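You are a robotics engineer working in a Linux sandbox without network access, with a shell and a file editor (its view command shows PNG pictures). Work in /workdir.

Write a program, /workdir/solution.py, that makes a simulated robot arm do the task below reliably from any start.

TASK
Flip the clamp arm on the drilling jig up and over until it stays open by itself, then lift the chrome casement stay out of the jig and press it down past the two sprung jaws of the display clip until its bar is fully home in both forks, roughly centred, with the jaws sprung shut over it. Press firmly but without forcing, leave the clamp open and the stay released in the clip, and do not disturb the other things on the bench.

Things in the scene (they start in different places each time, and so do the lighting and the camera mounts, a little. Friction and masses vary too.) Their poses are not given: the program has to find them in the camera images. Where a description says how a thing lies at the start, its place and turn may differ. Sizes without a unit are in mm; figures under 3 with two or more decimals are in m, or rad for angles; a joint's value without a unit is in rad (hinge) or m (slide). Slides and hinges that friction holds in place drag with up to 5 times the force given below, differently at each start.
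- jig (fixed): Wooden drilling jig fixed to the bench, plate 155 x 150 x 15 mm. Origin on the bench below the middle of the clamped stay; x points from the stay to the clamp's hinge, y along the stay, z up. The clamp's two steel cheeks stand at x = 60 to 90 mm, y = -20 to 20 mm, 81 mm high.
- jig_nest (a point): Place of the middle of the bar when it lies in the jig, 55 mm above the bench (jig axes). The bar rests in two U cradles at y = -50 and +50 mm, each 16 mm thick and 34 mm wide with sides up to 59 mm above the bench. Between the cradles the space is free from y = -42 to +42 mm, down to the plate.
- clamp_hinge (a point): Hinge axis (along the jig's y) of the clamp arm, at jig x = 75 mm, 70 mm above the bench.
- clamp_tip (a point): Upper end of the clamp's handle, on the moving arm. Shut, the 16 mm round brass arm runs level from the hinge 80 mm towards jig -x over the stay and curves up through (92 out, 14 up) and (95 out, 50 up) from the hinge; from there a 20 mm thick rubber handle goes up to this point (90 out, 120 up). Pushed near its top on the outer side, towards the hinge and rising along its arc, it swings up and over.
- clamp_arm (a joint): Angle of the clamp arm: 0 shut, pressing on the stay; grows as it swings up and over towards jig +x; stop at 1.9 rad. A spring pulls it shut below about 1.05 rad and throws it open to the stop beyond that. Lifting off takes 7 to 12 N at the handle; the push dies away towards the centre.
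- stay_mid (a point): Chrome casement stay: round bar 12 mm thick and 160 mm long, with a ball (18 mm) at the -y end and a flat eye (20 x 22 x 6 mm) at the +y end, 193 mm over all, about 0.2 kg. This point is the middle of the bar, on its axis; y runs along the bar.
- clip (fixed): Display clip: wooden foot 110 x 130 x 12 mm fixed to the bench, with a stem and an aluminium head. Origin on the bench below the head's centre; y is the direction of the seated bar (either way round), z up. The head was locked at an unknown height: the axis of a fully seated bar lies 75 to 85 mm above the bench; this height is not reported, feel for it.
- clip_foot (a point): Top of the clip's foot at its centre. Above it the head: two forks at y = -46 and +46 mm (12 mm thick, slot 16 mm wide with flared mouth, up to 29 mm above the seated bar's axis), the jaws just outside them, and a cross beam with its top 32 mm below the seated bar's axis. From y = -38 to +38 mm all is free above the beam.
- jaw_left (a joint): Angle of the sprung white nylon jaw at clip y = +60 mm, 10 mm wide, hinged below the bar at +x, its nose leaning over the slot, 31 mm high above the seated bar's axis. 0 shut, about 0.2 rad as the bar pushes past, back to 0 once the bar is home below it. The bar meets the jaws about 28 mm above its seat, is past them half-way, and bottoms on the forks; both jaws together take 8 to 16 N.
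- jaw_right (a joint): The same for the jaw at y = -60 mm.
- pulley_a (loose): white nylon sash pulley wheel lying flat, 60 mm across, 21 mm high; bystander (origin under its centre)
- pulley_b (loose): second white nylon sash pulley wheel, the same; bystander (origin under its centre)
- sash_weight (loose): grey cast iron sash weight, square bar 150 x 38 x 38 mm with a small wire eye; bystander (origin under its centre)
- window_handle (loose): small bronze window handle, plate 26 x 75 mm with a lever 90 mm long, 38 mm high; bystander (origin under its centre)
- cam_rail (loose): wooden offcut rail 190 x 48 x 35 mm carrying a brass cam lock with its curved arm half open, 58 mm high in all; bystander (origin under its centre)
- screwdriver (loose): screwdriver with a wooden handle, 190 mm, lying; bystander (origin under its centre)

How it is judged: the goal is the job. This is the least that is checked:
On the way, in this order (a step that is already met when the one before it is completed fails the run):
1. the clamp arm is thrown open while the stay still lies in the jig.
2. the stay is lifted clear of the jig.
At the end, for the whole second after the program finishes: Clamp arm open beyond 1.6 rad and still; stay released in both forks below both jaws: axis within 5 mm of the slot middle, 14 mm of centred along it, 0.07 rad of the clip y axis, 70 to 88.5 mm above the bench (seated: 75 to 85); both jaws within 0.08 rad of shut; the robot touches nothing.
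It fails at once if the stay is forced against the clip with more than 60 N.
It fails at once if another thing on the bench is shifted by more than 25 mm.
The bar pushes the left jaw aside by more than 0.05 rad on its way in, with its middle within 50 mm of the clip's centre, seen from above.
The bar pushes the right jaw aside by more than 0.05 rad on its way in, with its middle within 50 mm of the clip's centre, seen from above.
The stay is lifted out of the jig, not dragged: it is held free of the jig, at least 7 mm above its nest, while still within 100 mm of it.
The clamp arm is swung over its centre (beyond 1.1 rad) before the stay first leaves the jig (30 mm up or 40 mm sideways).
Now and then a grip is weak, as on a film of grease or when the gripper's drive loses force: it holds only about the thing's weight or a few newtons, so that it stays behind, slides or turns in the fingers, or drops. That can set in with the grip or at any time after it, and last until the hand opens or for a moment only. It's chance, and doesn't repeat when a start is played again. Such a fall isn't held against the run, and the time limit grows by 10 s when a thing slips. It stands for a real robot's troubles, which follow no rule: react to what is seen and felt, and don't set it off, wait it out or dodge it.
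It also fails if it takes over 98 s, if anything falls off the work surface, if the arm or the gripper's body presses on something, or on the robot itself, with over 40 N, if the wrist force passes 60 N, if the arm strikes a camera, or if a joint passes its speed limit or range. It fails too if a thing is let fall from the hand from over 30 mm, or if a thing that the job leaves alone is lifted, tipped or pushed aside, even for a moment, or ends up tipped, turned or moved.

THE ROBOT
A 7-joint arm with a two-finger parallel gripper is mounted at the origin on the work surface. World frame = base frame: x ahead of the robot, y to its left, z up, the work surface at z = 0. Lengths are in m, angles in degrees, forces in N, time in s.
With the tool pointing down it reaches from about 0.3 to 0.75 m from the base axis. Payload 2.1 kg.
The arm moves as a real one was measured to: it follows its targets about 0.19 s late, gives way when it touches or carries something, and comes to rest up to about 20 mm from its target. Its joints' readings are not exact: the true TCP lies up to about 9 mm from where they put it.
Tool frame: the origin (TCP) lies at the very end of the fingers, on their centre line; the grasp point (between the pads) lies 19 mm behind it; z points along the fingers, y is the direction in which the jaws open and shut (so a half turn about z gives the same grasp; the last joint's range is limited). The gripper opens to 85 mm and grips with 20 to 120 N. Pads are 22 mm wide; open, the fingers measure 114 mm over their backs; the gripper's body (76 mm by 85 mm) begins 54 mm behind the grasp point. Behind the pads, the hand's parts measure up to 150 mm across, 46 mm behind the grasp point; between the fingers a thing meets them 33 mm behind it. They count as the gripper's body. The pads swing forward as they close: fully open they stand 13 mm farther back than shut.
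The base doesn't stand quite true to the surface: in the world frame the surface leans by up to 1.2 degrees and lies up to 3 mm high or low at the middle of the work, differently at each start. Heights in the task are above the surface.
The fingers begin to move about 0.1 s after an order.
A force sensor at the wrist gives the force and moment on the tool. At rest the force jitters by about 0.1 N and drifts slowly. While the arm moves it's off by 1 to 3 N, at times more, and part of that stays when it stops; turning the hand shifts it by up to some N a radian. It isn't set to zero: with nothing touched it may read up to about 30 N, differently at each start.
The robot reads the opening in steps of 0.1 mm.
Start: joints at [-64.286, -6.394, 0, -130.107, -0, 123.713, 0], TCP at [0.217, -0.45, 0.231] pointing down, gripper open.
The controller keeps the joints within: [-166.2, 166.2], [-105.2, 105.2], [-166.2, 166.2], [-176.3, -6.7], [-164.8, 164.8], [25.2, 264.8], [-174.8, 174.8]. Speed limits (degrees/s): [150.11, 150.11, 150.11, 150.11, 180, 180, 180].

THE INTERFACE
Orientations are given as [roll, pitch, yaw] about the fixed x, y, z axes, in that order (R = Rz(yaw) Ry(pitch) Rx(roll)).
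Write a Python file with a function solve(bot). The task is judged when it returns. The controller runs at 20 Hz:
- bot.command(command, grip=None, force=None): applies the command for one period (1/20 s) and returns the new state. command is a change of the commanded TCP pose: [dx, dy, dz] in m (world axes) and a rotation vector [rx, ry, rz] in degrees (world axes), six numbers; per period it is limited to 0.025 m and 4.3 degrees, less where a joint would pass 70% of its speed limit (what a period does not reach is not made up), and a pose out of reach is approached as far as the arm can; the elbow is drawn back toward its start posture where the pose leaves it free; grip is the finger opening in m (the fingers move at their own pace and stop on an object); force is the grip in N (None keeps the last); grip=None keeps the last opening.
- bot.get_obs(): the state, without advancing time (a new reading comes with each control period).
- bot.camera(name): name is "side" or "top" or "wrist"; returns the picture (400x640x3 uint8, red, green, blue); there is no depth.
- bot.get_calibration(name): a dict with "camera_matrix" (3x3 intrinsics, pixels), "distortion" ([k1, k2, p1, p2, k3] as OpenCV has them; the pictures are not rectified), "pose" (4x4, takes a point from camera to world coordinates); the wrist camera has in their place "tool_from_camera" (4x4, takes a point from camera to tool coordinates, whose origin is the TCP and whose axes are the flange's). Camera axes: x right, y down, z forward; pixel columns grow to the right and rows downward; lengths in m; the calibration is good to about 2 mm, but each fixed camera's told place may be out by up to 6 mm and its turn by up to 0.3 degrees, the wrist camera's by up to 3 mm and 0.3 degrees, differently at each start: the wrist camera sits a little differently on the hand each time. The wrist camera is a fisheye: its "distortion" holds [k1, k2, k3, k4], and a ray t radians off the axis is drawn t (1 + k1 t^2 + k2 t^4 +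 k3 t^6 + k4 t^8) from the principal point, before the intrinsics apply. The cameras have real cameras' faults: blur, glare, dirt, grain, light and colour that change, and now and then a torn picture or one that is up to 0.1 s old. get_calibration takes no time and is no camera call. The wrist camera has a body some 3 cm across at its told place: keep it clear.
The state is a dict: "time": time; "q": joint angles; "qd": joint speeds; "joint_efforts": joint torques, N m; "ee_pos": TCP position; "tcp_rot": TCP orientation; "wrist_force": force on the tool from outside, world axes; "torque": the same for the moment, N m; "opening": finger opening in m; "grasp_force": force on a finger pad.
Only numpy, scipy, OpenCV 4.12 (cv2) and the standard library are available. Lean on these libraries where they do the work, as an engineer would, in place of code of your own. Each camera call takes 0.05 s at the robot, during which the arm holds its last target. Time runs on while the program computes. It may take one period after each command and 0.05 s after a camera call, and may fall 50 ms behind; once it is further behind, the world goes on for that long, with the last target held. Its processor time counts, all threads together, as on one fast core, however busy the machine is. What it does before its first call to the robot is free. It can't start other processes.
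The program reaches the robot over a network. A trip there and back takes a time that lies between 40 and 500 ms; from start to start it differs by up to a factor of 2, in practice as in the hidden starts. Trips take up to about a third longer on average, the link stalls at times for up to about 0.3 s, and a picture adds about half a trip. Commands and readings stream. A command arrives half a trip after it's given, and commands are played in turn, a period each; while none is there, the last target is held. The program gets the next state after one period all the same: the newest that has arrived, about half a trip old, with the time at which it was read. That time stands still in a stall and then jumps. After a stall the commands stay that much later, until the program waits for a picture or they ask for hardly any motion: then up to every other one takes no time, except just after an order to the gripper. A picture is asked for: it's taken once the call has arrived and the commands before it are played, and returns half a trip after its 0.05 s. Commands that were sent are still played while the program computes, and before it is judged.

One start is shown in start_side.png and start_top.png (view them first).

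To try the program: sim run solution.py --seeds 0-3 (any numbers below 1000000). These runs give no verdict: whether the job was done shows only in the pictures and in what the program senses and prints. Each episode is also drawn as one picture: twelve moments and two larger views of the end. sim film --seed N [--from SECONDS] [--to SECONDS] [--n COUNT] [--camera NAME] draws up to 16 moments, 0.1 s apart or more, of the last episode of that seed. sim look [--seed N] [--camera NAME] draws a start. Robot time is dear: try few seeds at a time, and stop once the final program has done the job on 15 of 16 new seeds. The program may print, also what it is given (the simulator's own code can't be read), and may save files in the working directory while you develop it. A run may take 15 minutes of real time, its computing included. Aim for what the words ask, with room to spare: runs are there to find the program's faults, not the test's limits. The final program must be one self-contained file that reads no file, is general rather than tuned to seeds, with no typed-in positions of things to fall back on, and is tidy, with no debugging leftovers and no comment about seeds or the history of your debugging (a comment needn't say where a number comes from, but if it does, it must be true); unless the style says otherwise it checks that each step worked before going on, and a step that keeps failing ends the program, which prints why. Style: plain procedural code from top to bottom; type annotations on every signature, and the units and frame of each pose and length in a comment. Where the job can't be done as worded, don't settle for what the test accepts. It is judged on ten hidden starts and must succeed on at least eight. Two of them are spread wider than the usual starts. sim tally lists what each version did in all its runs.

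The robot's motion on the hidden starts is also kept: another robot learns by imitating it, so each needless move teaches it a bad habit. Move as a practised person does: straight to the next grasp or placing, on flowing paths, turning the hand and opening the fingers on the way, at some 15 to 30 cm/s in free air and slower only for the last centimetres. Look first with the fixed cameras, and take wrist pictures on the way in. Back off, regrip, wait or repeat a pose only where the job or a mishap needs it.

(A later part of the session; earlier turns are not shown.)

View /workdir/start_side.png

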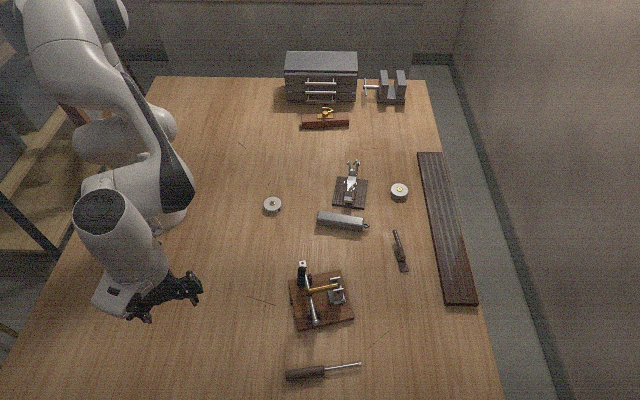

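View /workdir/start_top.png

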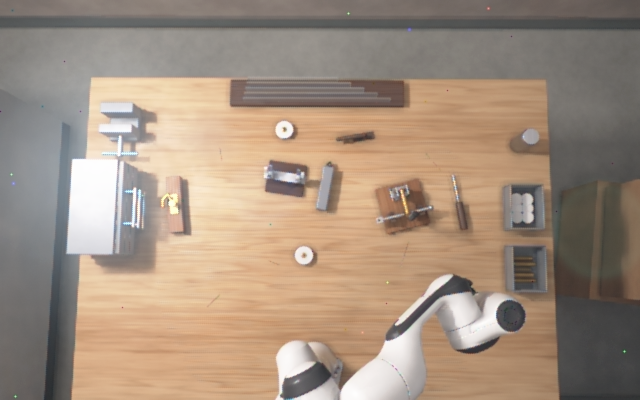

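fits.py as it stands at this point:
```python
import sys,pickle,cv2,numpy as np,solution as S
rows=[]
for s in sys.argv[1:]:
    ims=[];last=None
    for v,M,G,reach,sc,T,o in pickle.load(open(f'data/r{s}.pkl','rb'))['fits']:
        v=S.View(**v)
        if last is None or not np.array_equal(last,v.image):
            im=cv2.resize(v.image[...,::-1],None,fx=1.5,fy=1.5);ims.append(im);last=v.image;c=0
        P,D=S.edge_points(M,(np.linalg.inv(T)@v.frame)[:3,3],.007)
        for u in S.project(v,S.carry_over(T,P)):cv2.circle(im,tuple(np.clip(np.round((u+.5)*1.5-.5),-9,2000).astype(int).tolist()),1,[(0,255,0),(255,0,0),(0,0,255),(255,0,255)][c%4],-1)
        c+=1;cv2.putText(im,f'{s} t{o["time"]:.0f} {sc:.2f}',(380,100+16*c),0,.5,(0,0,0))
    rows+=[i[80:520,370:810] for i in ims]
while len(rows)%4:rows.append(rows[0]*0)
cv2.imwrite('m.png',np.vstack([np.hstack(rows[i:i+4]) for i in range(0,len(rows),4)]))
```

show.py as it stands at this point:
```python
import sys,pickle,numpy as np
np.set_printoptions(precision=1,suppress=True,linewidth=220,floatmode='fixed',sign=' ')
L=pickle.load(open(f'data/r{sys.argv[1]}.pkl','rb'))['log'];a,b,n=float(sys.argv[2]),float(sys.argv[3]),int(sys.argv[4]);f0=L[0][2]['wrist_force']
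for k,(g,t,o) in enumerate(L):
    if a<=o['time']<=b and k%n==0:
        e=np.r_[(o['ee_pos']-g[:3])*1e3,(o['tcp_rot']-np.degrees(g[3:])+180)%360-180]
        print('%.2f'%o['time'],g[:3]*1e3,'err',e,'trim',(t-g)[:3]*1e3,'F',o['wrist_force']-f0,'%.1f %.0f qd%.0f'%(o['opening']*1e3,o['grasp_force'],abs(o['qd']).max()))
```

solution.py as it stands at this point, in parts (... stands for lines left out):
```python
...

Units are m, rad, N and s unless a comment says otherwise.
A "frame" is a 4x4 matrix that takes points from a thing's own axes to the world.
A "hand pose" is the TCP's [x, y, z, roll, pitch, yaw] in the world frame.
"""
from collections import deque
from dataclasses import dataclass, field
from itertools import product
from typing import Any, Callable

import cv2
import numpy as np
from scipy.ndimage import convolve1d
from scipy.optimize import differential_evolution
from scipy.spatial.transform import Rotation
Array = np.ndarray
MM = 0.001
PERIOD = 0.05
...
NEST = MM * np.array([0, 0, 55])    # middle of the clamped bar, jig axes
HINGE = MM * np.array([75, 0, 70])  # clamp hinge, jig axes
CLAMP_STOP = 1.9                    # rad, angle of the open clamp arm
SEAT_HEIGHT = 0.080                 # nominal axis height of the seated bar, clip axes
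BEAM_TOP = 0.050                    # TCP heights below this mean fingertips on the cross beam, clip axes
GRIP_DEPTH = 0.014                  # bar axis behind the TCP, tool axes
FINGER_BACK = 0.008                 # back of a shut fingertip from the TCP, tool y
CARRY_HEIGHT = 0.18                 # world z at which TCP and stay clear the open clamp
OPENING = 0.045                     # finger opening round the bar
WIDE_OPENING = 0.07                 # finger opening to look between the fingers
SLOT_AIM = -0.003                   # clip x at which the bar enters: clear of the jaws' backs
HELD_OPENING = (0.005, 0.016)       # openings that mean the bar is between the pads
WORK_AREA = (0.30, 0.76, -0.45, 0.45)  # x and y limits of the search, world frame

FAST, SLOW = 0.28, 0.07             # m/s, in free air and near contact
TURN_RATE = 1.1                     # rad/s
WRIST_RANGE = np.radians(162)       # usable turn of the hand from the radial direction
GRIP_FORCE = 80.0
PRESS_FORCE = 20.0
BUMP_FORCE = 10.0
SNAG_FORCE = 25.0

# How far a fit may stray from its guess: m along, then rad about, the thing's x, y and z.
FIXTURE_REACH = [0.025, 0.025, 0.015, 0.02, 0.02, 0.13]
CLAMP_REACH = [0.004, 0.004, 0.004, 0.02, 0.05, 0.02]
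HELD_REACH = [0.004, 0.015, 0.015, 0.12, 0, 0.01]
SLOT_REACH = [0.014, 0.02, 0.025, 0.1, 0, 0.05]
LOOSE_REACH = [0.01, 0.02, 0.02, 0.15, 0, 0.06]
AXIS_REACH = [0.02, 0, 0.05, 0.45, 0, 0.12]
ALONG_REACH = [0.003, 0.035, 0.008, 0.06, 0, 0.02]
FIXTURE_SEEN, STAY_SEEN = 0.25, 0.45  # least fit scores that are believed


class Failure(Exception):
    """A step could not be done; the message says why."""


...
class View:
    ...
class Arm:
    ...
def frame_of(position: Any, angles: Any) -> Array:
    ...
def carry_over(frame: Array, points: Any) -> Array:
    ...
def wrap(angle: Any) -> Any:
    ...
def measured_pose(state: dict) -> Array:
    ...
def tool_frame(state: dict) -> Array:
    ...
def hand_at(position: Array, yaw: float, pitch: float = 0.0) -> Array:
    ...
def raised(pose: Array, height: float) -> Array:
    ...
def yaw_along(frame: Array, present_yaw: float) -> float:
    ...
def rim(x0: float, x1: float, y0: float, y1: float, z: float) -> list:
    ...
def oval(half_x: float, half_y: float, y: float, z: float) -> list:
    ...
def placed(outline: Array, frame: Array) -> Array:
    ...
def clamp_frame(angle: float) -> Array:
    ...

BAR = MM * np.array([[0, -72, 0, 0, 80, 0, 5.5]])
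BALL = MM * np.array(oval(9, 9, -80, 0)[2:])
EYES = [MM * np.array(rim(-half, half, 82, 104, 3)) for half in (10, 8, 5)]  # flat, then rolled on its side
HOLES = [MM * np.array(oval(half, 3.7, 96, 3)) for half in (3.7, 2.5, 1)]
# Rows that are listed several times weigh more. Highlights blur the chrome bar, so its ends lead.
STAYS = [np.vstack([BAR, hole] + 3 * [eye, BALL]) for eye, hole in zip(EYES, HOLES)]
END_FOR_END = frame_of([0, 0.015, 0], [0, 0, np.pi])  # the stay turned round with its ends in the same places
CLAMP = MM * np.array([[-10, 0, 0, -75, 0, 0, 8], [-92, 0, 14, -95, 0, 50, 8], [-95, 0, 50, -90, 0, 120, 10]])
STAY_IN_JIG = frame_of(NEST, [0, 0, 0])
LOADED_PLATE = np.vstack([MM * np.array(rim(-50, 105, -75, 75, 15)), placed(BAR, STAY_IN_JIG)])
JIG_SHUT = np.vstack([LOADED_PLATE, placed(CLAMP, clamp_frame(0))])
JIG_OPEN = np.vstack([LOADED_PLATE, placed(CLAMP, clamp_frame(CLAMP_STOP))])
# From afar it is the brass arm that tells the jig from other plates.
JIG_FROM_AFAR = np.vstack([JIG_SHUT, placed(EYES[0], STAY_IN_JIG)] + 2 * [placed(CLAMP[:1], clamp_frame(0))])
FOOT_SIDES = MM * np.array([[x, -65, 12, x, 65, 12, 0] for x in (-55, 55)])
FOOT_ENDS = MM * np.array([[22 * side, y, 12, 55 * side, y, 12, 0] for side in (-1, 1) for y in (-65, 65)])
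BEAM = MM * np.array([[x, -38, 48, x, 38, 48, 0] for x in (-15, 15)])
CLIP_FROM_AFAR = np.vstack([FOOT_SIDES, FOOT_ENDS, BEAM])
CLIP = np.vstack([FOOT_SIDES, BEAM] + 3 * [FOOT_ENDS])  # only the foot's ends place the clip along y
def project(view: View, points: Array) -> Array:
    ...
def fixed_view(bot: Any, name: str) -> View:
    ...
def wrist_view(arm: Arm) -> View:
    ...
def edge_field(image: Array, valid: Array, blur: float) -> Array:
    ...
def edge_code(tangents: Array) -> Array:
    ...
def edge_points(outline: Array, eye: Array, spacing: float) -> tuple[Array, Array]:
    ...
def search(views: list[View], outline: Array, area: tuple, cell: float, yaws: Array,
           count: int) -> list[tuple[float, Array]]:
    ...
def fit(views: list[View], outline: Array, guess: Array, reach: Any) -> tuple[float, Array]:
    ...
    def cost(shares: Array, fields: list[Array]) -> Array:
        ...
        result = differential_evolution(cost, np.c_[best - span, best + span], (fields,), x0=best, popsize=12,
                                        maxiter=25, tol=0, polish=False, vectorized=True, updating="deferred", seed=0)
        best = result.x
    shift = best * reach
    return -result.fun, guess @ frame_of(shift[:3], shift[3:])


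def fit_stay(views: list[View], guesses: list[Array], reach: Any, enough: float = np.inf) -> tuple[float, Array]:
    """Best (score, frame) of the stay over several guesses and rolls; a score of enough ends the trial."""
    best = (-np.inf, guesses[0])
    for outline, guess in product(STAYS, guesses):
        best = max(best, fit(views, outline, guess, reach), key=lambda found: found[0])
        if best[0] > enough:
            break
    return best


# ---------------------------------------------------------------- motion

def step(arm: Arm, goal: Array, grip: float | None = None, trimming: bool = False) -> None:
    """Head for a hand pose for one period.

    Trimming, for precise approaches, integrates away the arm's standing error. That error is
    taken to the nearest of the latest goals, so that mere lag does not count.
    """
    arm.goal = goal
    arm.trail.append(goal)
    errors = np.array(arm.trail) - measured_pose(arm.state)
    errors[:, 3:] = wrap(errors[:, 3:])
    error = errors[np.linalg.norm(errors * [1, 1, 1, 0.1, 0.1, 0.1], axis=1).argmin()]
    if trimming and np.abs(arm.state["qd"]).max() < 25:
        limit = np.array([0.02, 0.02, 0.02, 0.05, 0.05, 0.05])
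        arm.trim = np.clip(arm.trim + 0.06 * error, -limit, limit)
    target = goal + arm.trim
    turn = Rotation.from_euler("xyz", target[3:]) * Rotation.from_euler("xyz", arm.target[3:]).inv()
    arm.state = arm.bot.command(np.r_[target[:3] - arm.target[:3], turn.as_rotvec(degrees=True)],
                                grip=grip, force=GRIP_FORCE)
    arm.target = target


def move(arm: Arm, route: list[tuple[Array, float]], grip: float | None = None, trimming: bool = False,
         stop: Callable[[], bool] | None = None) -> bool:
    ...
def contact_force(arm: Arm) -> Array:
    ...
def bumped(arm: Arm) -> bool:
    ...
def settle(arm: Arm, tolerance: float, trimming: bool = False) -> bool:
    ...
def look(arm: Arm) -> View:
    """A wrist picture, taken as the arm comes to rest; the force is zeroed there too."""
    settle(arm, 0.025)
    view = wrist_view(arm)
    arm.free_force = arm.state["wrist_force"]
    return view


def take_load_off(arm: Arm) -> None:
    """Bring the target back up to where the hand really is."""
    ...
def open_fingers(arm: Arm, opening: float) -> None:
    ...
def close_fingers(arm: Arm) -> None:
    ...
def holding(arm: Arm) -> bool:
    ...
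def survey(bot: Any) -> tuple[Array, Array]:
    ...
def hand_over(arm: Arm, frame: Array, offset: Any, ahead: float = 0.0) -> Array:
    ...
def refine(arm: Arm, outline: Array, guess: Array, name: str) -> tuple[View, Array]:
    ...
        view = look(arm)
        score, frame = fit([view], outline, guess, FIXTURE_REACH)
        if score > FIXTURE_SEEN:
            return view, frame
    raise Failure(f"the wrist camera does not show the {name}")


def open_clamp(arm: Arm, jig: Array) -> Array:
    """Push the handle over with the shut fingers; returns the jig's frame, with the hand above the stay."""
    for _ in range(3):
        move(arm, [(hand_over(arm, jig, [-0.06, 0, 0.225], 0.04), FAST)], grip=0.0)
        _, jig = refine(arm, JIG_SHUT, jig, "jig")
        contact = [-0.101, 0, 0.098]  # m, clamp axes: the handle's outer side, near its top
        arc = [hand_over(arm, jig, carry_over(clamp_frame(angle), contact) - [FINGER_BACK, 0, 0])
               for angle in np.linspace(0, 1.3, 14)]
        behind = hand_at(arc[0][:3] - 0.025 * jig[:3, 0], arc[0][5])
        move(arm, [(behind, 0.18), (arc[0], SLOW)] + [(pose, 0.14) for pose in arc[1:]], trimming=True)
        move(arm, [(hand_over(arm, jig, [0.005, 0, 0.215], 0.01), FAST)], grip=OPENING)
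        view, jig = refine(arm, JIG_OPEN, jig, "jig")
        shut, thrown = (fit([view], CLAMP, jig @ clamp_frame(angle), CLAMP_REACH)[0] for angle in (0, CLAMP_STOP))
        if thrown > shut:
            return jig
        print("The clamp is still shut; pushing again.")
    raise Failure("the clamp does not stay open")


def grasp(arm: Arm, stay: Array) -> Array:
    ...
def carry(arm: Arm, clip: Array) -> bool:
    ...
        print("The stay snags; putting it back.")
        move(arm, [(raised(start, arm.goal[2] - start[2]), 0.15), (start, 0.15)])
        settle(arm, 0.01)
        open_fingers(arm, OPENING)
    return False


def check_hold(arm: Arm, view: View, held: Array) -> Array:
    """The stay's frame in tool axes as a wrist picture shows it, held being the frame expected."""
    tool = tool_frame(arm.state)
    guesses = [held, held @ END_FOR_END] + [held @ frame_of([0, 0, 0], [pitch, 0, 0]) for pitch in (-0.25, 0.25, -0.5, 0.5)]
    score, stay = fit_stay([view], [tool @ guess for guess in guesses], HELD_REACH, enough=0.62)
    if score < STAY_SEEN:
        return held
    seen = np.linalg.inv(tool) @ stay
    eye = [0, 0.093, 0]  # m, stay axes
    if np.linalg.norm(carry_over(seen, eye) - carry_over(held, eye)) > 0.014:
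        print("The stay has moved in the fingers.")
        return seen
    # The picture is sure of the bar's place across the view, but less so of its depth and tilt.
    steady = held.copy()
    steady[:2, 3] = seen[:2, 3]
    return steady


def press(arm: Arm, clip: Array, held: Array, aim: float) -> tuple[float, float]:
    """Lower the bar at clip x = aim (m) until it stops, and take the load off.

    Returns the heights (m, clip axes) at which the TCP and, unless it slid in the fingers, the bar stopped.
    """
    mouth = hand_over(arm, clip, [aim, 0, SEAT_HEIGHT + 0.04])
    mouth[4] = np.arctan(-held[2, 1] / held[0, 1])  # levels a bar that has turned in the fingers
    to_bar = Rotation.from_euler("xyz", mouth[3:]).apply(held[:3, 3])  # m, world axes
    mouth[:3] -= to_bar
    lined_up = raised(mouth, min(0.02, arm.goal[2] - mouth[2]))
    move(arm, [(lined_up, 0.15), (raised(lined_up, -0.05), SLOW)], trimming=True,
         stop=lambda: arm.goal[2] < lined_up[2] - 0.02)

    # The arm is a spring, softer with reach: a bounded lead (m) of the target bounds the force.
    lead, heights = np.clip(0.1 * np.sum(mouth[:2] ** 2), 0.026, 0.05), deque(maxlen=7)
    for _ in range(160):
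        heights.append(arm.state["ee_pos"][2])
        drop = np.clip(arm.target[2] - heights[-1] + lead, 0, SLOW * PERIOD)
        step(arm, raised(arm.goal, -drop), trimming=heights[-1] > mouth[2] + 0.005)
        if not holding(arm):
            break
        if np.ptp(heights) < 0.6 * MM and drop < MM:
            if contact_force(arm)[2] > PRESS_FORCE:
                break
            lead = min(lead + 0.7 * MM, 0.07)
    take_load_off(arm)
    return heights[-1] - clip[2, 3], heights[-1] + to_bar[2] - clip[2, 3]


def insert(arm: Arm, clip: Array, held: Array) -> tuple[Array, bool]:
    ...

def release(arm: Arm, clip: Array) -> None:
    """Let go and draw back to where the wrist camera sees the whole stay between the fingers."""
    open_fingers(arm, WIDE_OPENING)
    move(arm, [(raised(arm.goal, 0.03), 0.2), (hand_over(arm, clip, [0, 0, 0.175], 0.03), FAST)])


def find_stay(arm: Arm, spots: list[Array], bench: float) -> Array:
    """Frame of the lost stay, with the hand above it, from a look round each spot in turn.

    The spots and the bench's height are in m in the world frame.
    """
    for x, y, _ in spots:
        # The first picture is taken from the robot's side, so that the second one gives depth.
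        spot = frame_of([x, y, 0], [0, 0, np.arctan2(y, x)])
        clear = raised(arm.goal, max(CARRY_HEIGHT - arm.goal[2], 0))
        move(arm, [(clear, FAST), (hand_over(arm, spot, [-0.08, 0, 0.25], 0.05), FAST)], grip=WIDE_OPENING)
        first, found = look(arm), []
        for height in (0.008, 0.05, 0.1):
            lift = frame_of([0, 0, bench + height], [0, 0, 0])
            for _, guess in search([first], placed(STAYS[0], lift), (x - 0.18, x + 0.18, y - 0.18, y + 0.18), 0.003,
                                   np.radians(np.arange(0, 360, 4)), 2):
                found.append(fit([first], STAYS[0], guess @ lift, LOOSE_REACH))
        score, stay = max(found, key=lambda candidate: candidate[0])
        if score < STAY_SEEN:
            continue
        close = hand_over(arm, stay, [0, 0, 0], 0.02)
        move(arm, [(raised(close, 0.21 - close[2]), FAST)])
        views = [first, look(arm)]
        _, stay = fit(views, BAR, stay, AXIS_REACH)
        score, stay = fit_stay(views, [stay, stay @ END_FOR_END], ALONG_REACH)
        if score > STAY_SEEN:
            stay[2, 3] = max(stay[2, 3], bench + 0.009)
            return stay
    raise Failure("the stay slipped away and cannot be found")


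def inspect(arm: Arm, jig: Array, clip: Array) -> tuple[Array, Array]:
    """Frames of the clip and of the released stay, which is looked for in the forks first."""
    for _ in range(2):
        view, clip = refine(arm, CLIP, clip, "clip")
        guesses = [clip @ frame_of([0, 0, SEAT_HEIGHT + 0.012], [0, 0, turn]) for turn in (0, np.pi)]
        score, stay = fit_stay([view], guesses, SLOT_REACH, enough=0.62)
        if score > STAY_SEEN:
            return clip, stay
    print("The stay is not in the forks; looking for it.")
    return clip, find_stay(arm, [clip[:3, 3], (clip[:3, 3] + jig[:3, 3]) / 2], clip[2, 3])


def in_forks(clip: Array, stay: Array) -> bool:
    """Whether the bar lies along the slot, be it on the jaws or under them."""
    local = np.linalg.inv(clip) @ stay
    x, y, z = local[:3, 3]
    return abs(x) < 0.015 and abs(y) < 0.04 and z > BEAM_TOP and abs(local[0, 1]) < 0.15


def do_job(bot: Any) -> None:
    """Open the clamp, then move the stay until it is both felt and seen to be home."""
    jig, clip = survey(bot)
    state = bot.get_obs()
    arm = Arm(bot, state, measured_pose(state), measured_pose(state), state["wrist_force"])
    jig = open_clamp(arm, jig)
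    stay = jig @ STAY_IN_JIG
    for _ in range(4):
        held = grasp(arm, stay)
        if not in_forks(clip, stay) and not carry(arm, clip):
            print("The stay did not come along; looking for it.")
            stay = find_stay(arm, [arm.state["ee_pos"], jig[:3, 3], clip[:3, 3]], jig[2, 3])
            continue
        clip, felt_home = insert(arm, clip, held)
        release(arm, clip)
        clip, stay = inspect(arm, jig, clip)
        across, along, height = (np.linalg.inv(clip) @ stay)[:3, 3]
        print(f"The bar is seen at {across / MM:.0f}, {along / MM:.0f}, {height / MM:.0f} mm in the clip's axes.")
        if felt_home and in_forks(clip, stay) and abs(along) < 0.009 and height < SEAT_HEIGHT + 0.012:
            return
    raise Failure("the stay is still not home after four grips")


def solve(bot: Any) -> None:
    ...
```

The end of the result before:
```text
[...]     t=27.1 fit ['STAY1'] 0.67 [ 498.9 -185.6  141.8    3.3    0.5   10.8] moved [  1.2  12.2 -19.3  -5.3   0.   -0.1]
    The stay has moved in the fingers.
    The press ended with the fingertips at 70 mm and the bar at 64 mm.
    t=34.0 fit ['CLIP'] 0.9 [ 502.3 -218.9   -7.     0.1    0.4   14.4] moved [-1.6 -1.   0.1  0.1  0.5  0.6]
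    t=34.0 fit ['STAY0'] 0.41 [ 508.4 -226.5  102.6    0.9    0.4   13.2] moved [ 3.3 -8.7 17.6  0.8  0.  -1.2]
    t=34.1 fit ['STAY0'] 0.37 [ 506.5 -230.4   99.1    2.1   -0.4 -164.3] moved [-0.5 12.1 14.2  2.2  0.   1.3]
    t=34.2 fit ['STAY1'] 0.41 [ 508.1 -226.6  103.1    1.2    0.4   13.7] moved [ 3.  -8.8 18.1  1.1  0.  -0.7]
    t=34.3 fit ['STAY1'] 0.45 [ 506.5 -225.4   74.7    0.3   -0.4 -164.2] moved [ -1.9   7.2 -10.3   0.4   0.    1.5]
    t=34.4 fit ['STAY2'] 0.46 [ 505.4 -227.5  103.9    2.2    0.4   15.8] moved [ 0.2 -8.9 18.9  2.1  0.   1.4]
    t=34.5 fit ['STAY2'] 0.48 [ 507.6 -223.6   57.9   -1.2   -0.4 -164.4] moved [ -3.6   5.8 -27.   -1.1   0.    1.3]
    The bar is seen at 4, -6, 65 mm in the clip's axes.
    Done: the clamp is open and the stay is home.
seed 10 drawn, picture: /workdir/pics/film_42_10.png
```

```bash
cd /workdir; python3 fits.py 13 10; python3 show.py 13 21.5 27.5 4 | cut -c1-170;sim film --seed 10 --from 30 --to 35.5 --n 6 --camera wrist
```

View /workdir/m.png

View /workdir/pics/film_42_10.png

```text
21.51 [ 536.0   49.0  142.2] err [ -0.2 -17.4  63.8   0.3  -0.3   3.5] trim [ 3.0  3.7  1.3] F [ 0.4  0.1 -0.2] 65.3 0 qd1
21.51 [ 535.8   55.6   94.1] err [  0.1 -24.0 111.9   0.3  -0.3   4.3] trim [ 3.1  4.6  1.6] F [ 0.4  0.1 -0.2] 65.3 0 qd1
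21.97 [ 535.8   56.5   54.6] err [  1.5 -18.9 130.2   0.1  -0.2   3.0] trim [ 3.0  5.2  1.9] F [ 0.1  0.3 -0.4] 45.0 0 qd8
22.14 [ 535.8   56.5   28.3] err [  3.5 -15.8 142.2   0.4  -0.2   2.2] trim [ 2.7  5.7  2.4] F [ 0.7 -0.8  1.1] 45.0 0 qd25
22.31 [ 535.8   56.5   14.8] err [  2.8  -7.5 121.4   0.7   0.1   1.0] trim [ 2.7  5.7  2.4] F [ 0.5 -0.4  0.7] 45.0 0 qd35
22.57 [ 535.8   56.5   10.0] err [  0.1   0.6  62.7   0.2   0.2   0.1] trim [ 2.7  5.7  2.4] F [ 0.1  0.8 -0.2] 45.0 0 qd26
22.75 [ 535.8   56.5    9.7] err [-0.8  1.1 30.7 -0.1  0.2 -0.1] trim [ 2.7  5.6  2.2] F [ 0.3  0.7 -1.1] 45.0 0 qd18
22.96 [ 535.8   56.5    9.7] err [-2.4  1.2 10.6 -0.2  0.3 -0.2] trim [ 3.0  5.3  2.1] F [ 0.3  0.3 -0.7] 45.0 0 qd8
23.07 [ 535.8   56.5    9.7] err [-2.8  1.3  5.6 -0.2  0.3 -0.2] trim [ 3.3  5.1  2.1] F [ 0.4  0.7 -0.8] 45.0 0 qd4
23.33 [ 535.8   56.5    9.7] err [-3.1  1.3  2.4 -0.3  0.3 -0.2] trim [ 3.3  5.1  2.1] F [ 0.4  0.3 -0.2] 45.0 0 qd0
23.53 [ 535.8   56.5    9.7] err [-3.0  1.4  2.4 -0.2  0.3 -0.2] trim [ 3.3  5.1  2.1] F [ 0.3  0.1 -0.1] 45.0 0 qd0
23.71 [ 535.8   56.5    9.7] err [-2.9  1.4  2.4 -0.2  0.3 -0.2] trim [ 3.3  5.1  2.1] F [ 0.4  0.1 -0.1] 40.3 0 qd0
23.94 [ 535.8   56.5    9.7] err [-2.6  1.4  2.6 -0.2  0.3 -0.2] trim [ 3.3  5.1  2.1] F [-0.4 -0.3  1.0] 9.4 78 qd1
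24.15 [ 535.8   56.5   12.6] err [-2.5  1.4 -0.2 -0.2  0.3 -0.2] trim [ 3.3  5.1  2.1] F [ 0.0 -0.1 -0.9] 9.9 62 qd0
24.37 [ 535.8   56.5   34.0] err [ -2.6   1.3 -21.8  -0.2   0.3  -0.2] trim [ 3.3  5.1  2.1] F [ 0.1 -0.1 -0.3] 11.7 6 qd0
24.54 [ 535.8   56.5   81.3] err [ -2.6   1.3 -69.1  -0.2   0.3  -0.2] trim [ 3.3  5.1  2.1] F [-0.0 -0.0 -0.3] 11.7 6 qd0
24.71 [ 535.7   57.3  136.1] err [  -1.7    0.6 -123.4   -0.1    0.3   -0.2] trim [ 3.3  5.1  2.1] F [-0.4  0.0 -1.2] 11.7 6 qd2
24.94 [ 533.3   76.0  170.1] err [   7.6  -17.6 -140.3    0.6    0.5    0.6] trim [ 3.3  5.1  2.1] F [ 0.2  1.0 -1.7] 11.7 3 qd23
25.16 [ 531.2   84.8  174.3] err [ 15.4 -26.6 -89.7   0.7   0.3   0.8] trim [ 3.3  5.1  2.1] F [ 0.0  0.6 -0.0] 0.0 0 qd41
25.34 [ 519.6   69.1  191.8] err [ 27.2  -8.8 -51.0   1.0   0.2  -2.8] trim [ 3.3  5.1  2.1] F [ 0.6 -0.5  0.5] 0.0 0 qd31
25.57 [ 494.4   35.0  221.6] err [ 46.9  47.9 -45.7   1.7   0.4 -10.7] trim [ 3.3  5.1  2.1] F [-0.5  0.9  0.7] 13.3 0 qd10
25.76 [ 473.8    7.1  244.3] err [ 64.2  80.6 -67.1   1.3   0.3 -16.2] trim [ 3.3  5.1  2.1] F [ 0.4  0.8 -0.3] 42.0 0 qd8
25.93 [ 468.8    0.2  249.9] err [ 63.1  72.2 -63.2   0.6  -0.1 -14.6] trim [ 3.3  5.1  2.1] F [ 0.5  1.0 -1.1] 66.5 0 qd44
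26.15 [ 468.7    0.2  250.0] err [ 41.0  28.5 -27.5   0.3  -0.2  -7.4] trim [ 3.3  5.1  2.1] F [ 0.4 -0.0 -0.2] 69.9 0 qd50
26.32 [ 468.7    0.2  250.0] err [21.8  5.2 -2.7  0.8  0.2 -3.7] trim [ 3.3  5.1  2.1] F [ 0.1 -0.9  1.2] 69.9 0 qd23
picture: /workdir/pics/part_1_10.png
```

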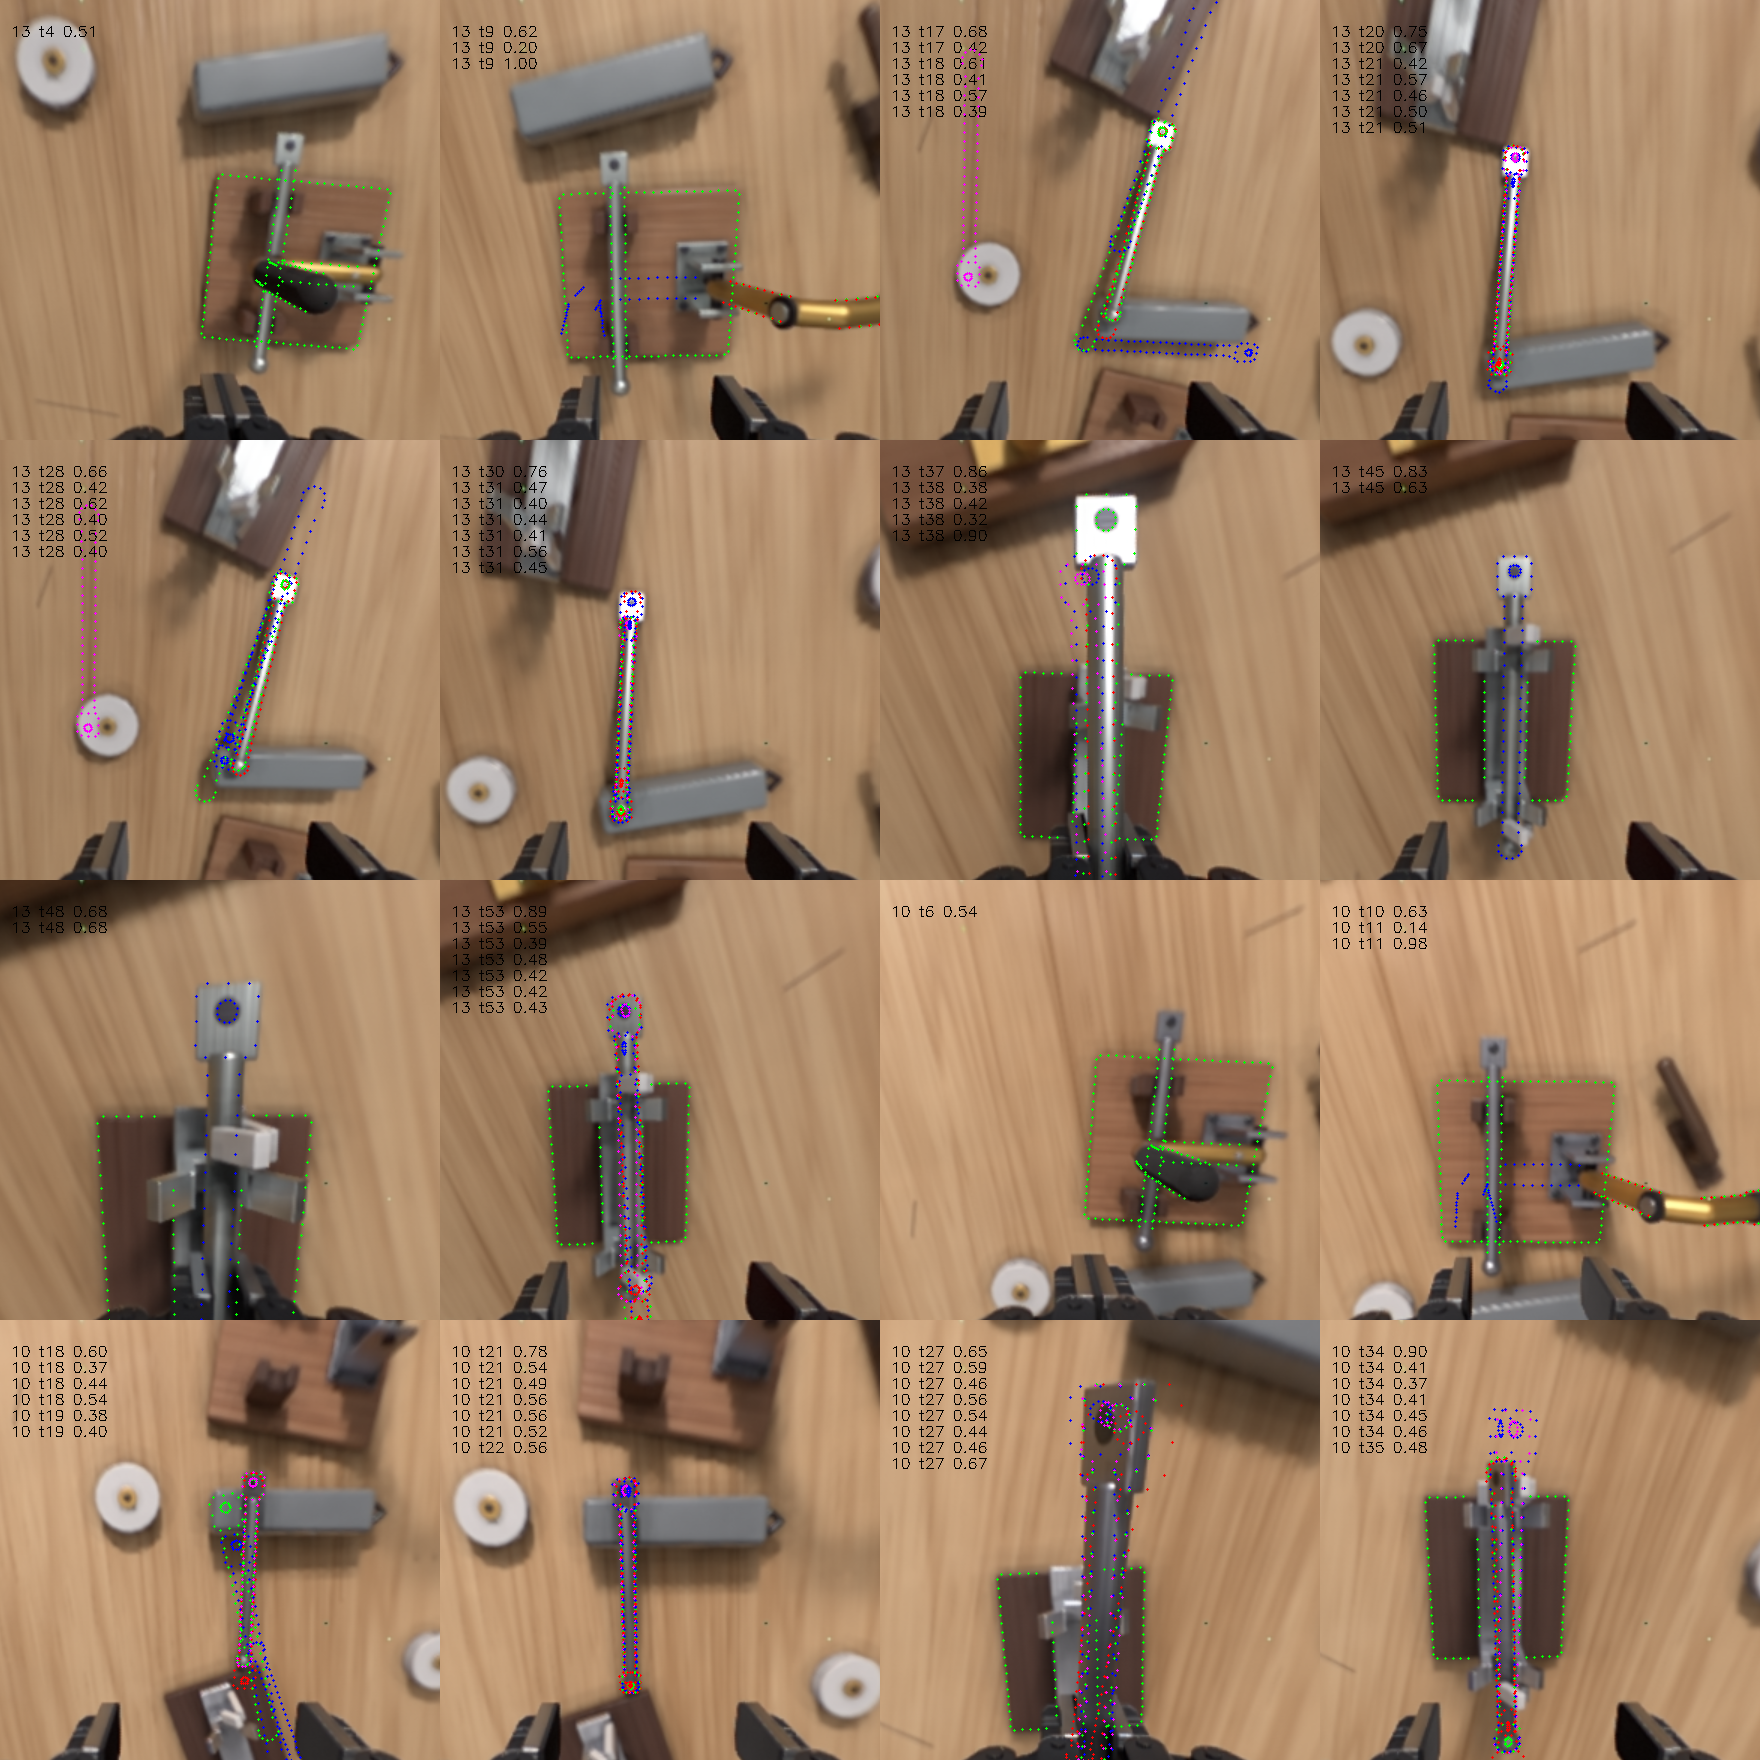

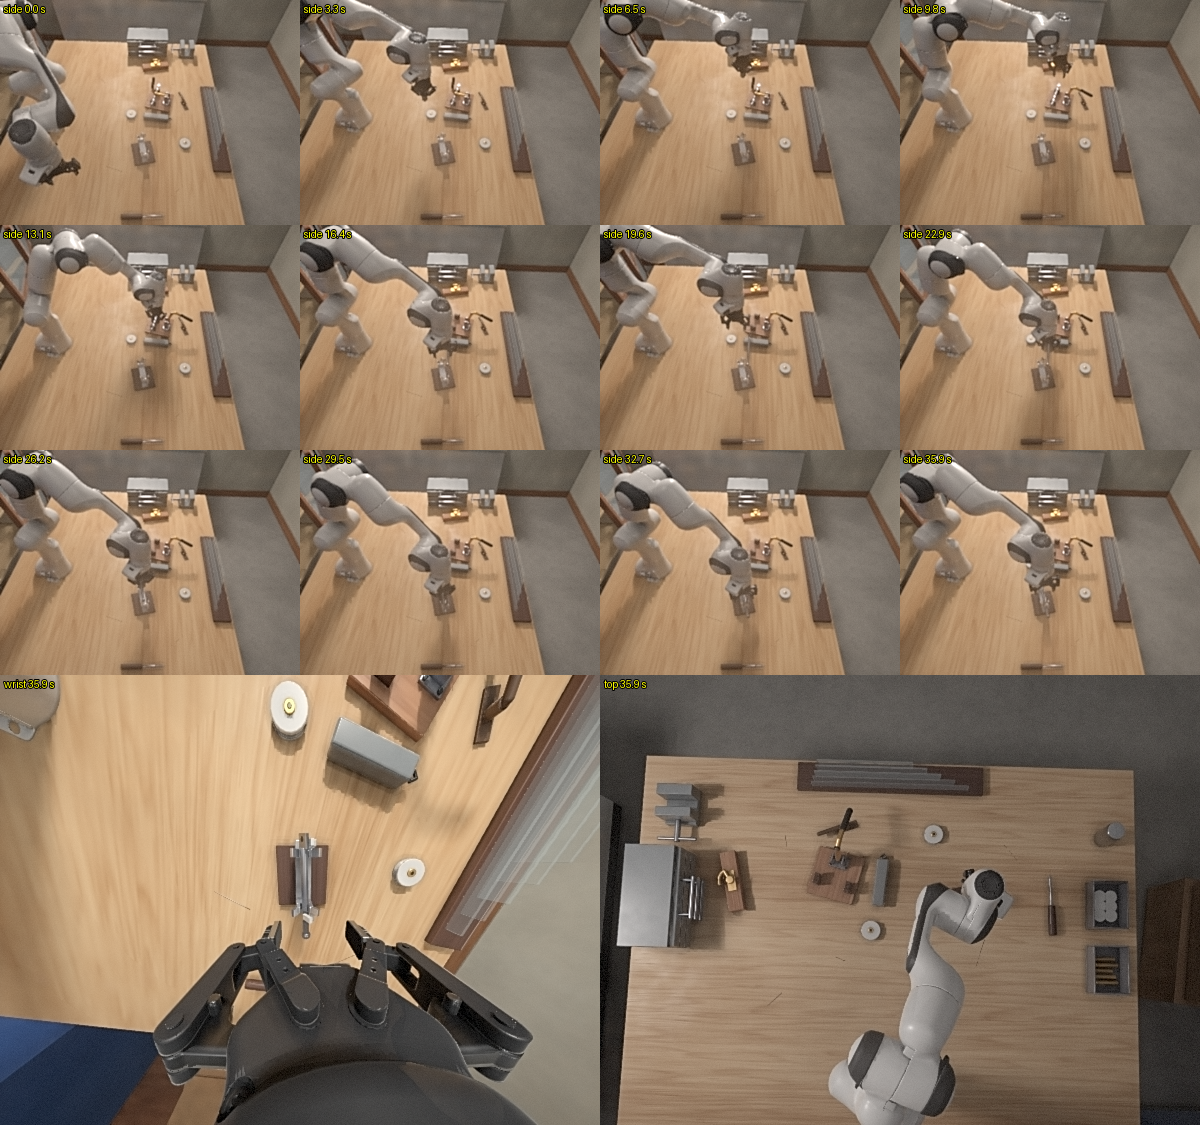

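```bash
cd /workdir; python3 - <<'E'
s=open('solution.py').read()
def rep(a,b):
    global s
    assert a in s,a
    s=s.replace(a,b)
def between(a,b,new):
    global s
    s=s[:s.index(a)]+new+s[s.index(b):]
between("END_FOR_END =","CLAMP = MM","")
between("def fit_stay(","# ---------------------------------------------------------------- motion",'''def best_of(fits: Any) -> tuple[float, Array]:
    """The (score, frame) with the highest score."""
    return max(fits, key=lambda found: found[0])


def fit_stay(views: list[View], guess: Array, reach: Any) -> tuple[float, Array]:
    """(score, frame) of the stay, tried with its eye rolled aside unless it clearly lies flat."""
    flat = fit(views, STAYS[0], guess, reach)
    if flat[0] > STAY_SURE:
        return flat
    return best_of([flat] + [fit(views, outline, guess, reach) for outline in STAYS[1:]])


''')
rep("from itertools import product\n","")
between("def check_hold(","def press(",'''def check_hold(arm: Arm, view: View, held: Array) -> Array:
    """The stay's frame in tool axes as a wrist picture shows it, held being the frame expected."""
    tool = tool_frame(arm.state)
    score, stay = fit_stay([view], tool @ held, HELD_REACH)
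    if score < STAY_SURE:
        slid_score, slid = best_of(fit([view], STAYS[0], tool @ held @ frame_of([0, 0, 0], [pitch, 0, 0]), SLID_REACH)
                                   for pitch in (-0.5, -0.25, 0, 0.25, 0.5))
        if slid_score > max(STAY_SURE, score + 0.1):
            print("The stay has moved in the fingers.")
            score, stay = slid_score, slid
    return np.linalg.inv(tool) @ stay if score > STAY_SEEN else held


''')
rep("HELD_REACH = [0.004, 0.015, 0.015, 0.12, 0, 0.01]\n","HELD_REACH = [0.004, 0.012, 0.003, 0.03, 0, 0.01]\nSLID_REACH = [0.004, 0.02, 0.012, 0.12, 0, 0.01]\n")
rep("SLOT_REACH = [0.014, 0.02, 0.025, 0.1, 0, 0.05]","SLOT_REACH = [0.01, 0.03, 0.018, 0.08, 0, 0.04]")
rep("FIXTURE_SEEN, STAY_SEEN = 0.25, 0.45  # least fit scores that are believed","FIXTURE_SEEN, STAY_SEEN, STAY_SURE = 0.25, 0.43, 0.6  # least fit scores that are believed")
rep('''def find_stay(arm: Arm, spots: list[Array], bench: float) -> Array:
    """Frame of the lost stay, with the hand above it, from a look round each spot in turn.

    The spots and the bench's height are in m in the world frame.
    """
    for x, y, _ in spots:
''','''def find_stay(arm: Arm, last: Array, jig: Array, clip: Array) -> Array:
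    """Frame of the lost stay, with the hand above it; last is its frame when it was lost."""
    # A rolled eye looks much like the ball, so the stay is taken not to have turned end for end.
    yaws = np.arctan2(-last[0, 1], last[1, 1]) + np.radians(np.arange(-88, 89, 4))
    bench = (jig[2, 3] + clip[2, 3]) / 2  # m, world z
    for x, y, _ in (last[:3, 3], (jig[:3, 3] + clip[:3, 3]) / 2, jig[:3, 3], clip[:3, 3]):
''')
rep('''            for _, guess in search([first], placed(STAYS[0], lift), (x - 0.18, x + 0.18, y - 0.18, y + 0.18), 0.003,
                                   np.radians(np.arange(0, 360, 4)), 2):
                found.append(fit([first], STAYS[0], guess @ lift, LOOSE_REACH))
        score, stay = max(found, key=lambda candidate: candidate[0])
''','''            for _, guess in search([first], placed(STAYS[0], lift), area, 0.003, yaws, 2):
                found.append(fit([first], STAYS[0], guess @ lift, LOOSE_REACH))
        score, stay = best_of(found)
''')
rep("first, found = look(arm), []","first, found, area = look(arm), [], (x - 0.18, x + 0.18, y - 0.18, y + 0.18)")
rep("fit_stay(views, [stay, stay @ END_FOR_END], ALONG_REACH)","fit_stay(views, stay, ALONG_REACH)")
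between("def inspect(","def in_forks(",'''def inspect(arm: Arm, last: Array, jig: Array, clip: Array) -> tuple[Array, Array]:
    """Frames of the clip and of the released stay, whose frame in the fingers was last."""
    turn = 0 if last[:3, 1] @ clip[:3, 1] > 0 else np.pi
    for _ in range(2):
        view, clip = refine(arm, CLIP, clip, "clip")
        score, stay = fit_stay([view], clip @ frame_of([0, 0, SEAT_HEIGHT + 0.008], [0, 0, turn]), SLOT_REACH)
        if score > STAY_SEEN:
            return clip, stay
    print("The stay is not in the forks; looking for it.")
    return clip, find_stay(arm, last, jig, clip)


''')
rep('''find_stay(arm, [arm.state["ee_pos"], jig[:3, 3], clip[:3, 3]], jig[2, 3])''',"find_stay(arm, tool_frame(arm.state) @ held, jig, clip)")
rep('''        release(arm, clip)
        clip, stay = inspect(arm, jig, clip)''','''        stay = tool_frame(arm.state) @ held
        release(arm, clip)
        clip, stay = inspect(arm, stay, jig, clip)''')
rep('''        contact = [-0.101, 0, 0.098]  # m, clamp axes: the handle's outer side, near its top
        arc = [hand_over(arm, jig, carry_over(clamp_frame(angle), contact) - [FINGER_BACK, 0, 0])
               for angle in np.linspace(0, 1.3, 14)]
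''','''        arc = [push_pose(arm, jig, angle) for angle in np.linspace(0, 1.3, 14)]
''')
rep('''def open_clamp(''','''def push_pose(arm: Arm, jig: Array, angle: float) -> Array:
    """Hand pose with the back of the shut fingers on the handle when the clamp stands at an angle (rad)."""
    contact = carry_over(clamp_frame(angle), [-0.101, 0, 0.098])  # m, jig axes: outer side, near the top
    pose = hand_over(arm, jig, contact - [FINGER_BACK, 0, 0])
    # Far out, the fingers lean forward so that the wrist stays within reach.
    lean = np.clip((np.linalg.norm(pose[:2]) - UPRIGHT_REACH) / HAND_LENGTH, 0, 0.55)
    pose[3] += lean * np.sign(jig[:2, 0] @ [-np.sin(pose[5]), np.cos(pose[5])])
    return pose


def open_clamp(''')
rep("GRIP_FORCE = 80.0","UPRIGHT_REACH = 0.70                # m from the base axis, with ease and the fingers down\nHAND_LENGTH = 0.27                  # m from the wrist to the TCP\nGRIP_FORCE = 80.0")
rep('''    arm.free_force = arm.state["wrist_force"]
''','''    arm.free_force = arm.state["wrist_force"]
    # The controller drops what it cannot follow; after that, count from where the hand really is.
    error = pose_errors(arm, arm.goal)
    if np.linalg.norm(error[:3]) > 0.015:
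        arm.goal, arm.target = arm.goal - error, arm.target - error
''')
rep('''    errors = np.array(arm.trail) - measured_pose(arm.state)
    errors[:, 3:] = wrap(errors[:, 3:])
''','''    errors = pose_errors(arm, np.array(arm.trail))
''')
rep('''def step(''','''def pose_errors(arm: Arm, poses: Array) -> Array:
    """By how much (m and rad) one or more hand poses differ from the measured one."""
    errors = poses - measured_pose(arm.state)
    errors[..., 3:] = wrap(errors[..., 3:])
    return errors


def step(''')
open('solution.py','w').write(s)
E
cat > scan.py <<'E'
import subprocess,pickle,cv2,numpy as np,solution as S,os
d=pickle.load(open('data/s0.pkl','rb'));c=d['top_cal'];yaws=np.radians(np.arange(-90,90,6))
for s in range(100,190):
    p=subprocess.run(f'sim look --seed {s} --camera top',shell=True,capture_output=True,text=True).stdout.split()[-1]
    im=cv2.imread(p)[...,::-1].copy();v=[S.View(im,np.ones(im.shape[:2],np.uint8),c['camera_matrix'],c['pose'])]
    cs,C=S.search(v,S.CLIP_FROM_AFAR,(.25,.8,-.5,.5),.004,yaws,1)[0]
    js,J=next(x for x in S.search(v,S.JIG_FROM_AFAR,(.25,.8,-.5,.5),.004,yaws,6) if np.linalg.norm(x[1][:3,3]-C[:3,3])>.12)
    f=lambda T:'%4.0f %4.0f %3.0f'%(T[0,3]*1e3,T[1,3]*1e3,np.degrees(np.arctan2(T[1,0],T[0,0])))
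    print(s,'J %.2f'%js,f(J),'C %.2f'%cs,f(C),'d %.0f'%(1e3*np.linalg.norm(J[:3,3]-C[:3,3])))
E
time python3 scan.py
```

```text
100 J 0.40  606  196 -18 C 0.79  610 -276  18 d 472
101 J 0.43  438 -296   0 C 0.84  650   92  -6 d 442
102 J 0.40  426  156  -6 C 0.82  570 -108   6 d 301
103 J 0.49  506 -320  12 C 0.80  590  208   6 d 535
104 J 0.40  554  256 -18 C 0.80  442 -188  -6 d 458
105 J 0.43  482  172   0 C 0.86  546 -244   0 d 421
106 J 0.52  558 -260   0 C 0.77  518  236 -12 d 498
107 J 0.43  562  192  12 C 0.85  494 -196  18 d 394
108 J 0.42  586  108  -6 C 0.81  470 -360  12 d 482
109 J 0.54  578 -264  -6 C 0.80  646  192   0 d 461
110 J 0.55  434 -256   0 C 0.83  602   96   6 d 390
111 J 0.43  582   80   6 C 0.77  570 -304  18 d 384
112 J 0.34  578  236 -18 C 0.71  486 -196 -12 d 442
113 J 0.40  534  -84 -90 C 0.79  550 -268 -12 d 185
114 J 0.45  598 -240   6 C 0.81  582  148   0 d 388
115 J 0.34  494 -308  12 C 0.69  474  108  -6 d 416
116 J 0.30  454  452  12 C 0.77  646 -244   0 d 722
117 J 0.39  510  124  -6 C 0.75  470 -260  -6 d 386
118 J 0.37  582 -304 -12 C 0.74  534  236  18 d 542
119 J 0.41  542  200 -12 C 0.85  478 -280 -18 d 484
120 J 0.40  590  244   6 C 0.78  630 -164  -6 d 410
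121 J 0.42  598   88   6 C 0.75  542 -232  -6 d 325
122 J 0.48  518  152 -12 C 0.81  534 -324 -18 d 476
123 J 0.41  578 -260 -12 C 0.73  446   56 -12 d 342
124 J 0.45  482 -164  12 C 0.84  490  204   0 d 368
125 J 0.46  570  148 -12 C 0.76  570 -308  18 d 456
126 J 0.37  442  292  18 C 0.78  546 -280  18 d 581
127 J 0.47  430  268  18 C 0.90  534 -260  12 d 538
128 J 0.40  574 -152   0 C 0.81  694  100  12 d 279
129 J 0.42  574 -204  18 C 0.72  506  208  -6 d 418
130 J 0.38  502 -132  -6 C 0.79  478  192   0 d 325
131 J 0.39  622  -96 -90 C 0.79  530 -304   0 d 227
132 J 0.40  510 -160  18 C 0.80  546  112  18 d 274
133 J 0.47  602  144   6 C 0.75  446 -340  18 d 509
134 J 0.30  414 -268  12 C 0.72  578  196   6 d 492
135 J 0.43  590   76  18 C 0.78  490 -352   0 d 440
136 J 0.41  454  136  -6 C 0.72  638 -320 -12 d 492
137 J 0.36  558  248   6 C 0.81  450 -284  -6 d 543
138 J 0.39  562  152  18 C 0.73  574 -148 -12 d 300
139 J 0.40  482  240 -18 C 0.77  586 -240 -12 d 491
140 J 0.42  526  336 -12 C 0.79  446  -96 -12 d 439
141 J 0.42  458 -268 -12 C 0.73  482  176 -12 d 445
142 J 0.37  578 -132  18 C 0.72  438  168 -12 d 331
143 J 0.42  418  252   6 C 0.79  626 -256 -12 d 549
144 J 0.39  562 -172 -18 C 0.63  542  156  12 d 329
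145 J 0.38  522  196 -12 C 0.80  442 -324  12 d 526
146 J 0.43  514  152  -6 C 0.73  462 -244   6 d 399
147 J 0.43  446 -272   6 C 0.71  594  272   6 d 564
148 J 0.48  446 -228   6 C 0.79  478   88 -12 d 318
149 J 0.31  450  248   6 C 0.74  574 -312  18 d 574
150 J 0.38  598  152  -6 C 0.77  478 -204 -18 d 376
151 J 0.39  490 -332   6 C 0.77  498  300  12 d 632
152 J 0.53  546 -316   6 C 0.85  606  156  -6 d 476
153 J 0.44  522   96  12 C 0.81  458 -200   0 d 303
154 J 0.38  514  156 -12 C 0.74  614 -240  12 d 408
155 J 0.39  530  300   6 C 0.72  614 -192  12 d 499
156 J 0.46  430 -268 -18 C 0.82  382  184  12 d 455
157 J 0.44  562 -292 -12 C 0.70  418  324   6 d 633
158 J 0.48  502 -124   6 C 0.81  610  172  18 d 315
159 J 0.46  518 -292  -6 C 0.81  562  188  18 d 482
160 J 0.28  514 -212   6 C 0.56  482  116 -18 d 330
161 J 0.43  470 -284  -6 C 0.77  418  196 -12 d 483
162 J 0.29  498 -268  12 C 0.67  522  136 -12 d 405
163 J 0.37  614  156  12 C 0.79  614 -292 -18 d 448
164 J 0.43  626  148 -12 C 0.82  594 -244 -18 d 393
165 J 0.37  510  124  18 C 0.82  542 -360  18 d 485
166 J 0.47  514 -176 -12 C 0.73  510  256 -18 d 432
167 J 0.43  554  296 -12 C 0.77  434 -196  12 d 506
168 J 0.40  458  168  12 C 0.81  610 -260   0 d 454
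169 J 0.40  514  228   6 C 0.72  434 -168   6 d 404
170 J 0.54  418 -224  18 C 0.81  618  204 -18 d 472
171 J 0.37  626  220  -6 C 0.84  598 -128   0 d 349
172 J 0.47  454 -324  -6 C 0.80  494  268   0 d 593
173 J 0.51  434 -192   0 C 0.81  514  152 -12 d 353
174 J 0.43  574 -252   0 C 0.85  654  156  18 d 416
175 J 0.43  494 -168 -18 C 0.77  634  244 -12 d 435
176 J 0.36  530  224  12 C 0.71  606 -232 -12 d 462
177 J 0.56  506 -332   0 C 0.70  650  220  12 d 570
178 J 0.47  506 -196  12 C 0.72  662  208   6 d 433
179 J 0.38  546  232 -18 C 0.73  474 -192  12 d 430
180 J 0.36  434 -100 -12 C 0.74  526  152  18 d 268
181 J 0.46  538  240   6 C 0.75  550 -168   0 d 408
182 J 0.48  454 -260  -6 C 0.79  526  232 -12 d 497
183 J 0.41  594 -196 -18 C 0.79  502  200  -6 d 407
184 J 0.33  542  296   6 C 0.65  454 -188  -6 d 492
185 J 0.45  538  244  -6 C 0.78  478 -240  -6 d 488
186 J 0.45  458  184   6 C 0.77  506 -280   0 d 466
187 J 0.40  426  140  -6 C 0.77  498 -140 -12 d 289
188 J 0.48  562 -156   6 C 0.87  602  212  -6 d 370
189 J 0.41  490  248  12 C 0.76  582 -196 -18 d 453

real	5m4.799s
user	0m37.593s
sys	0m1.740s
```

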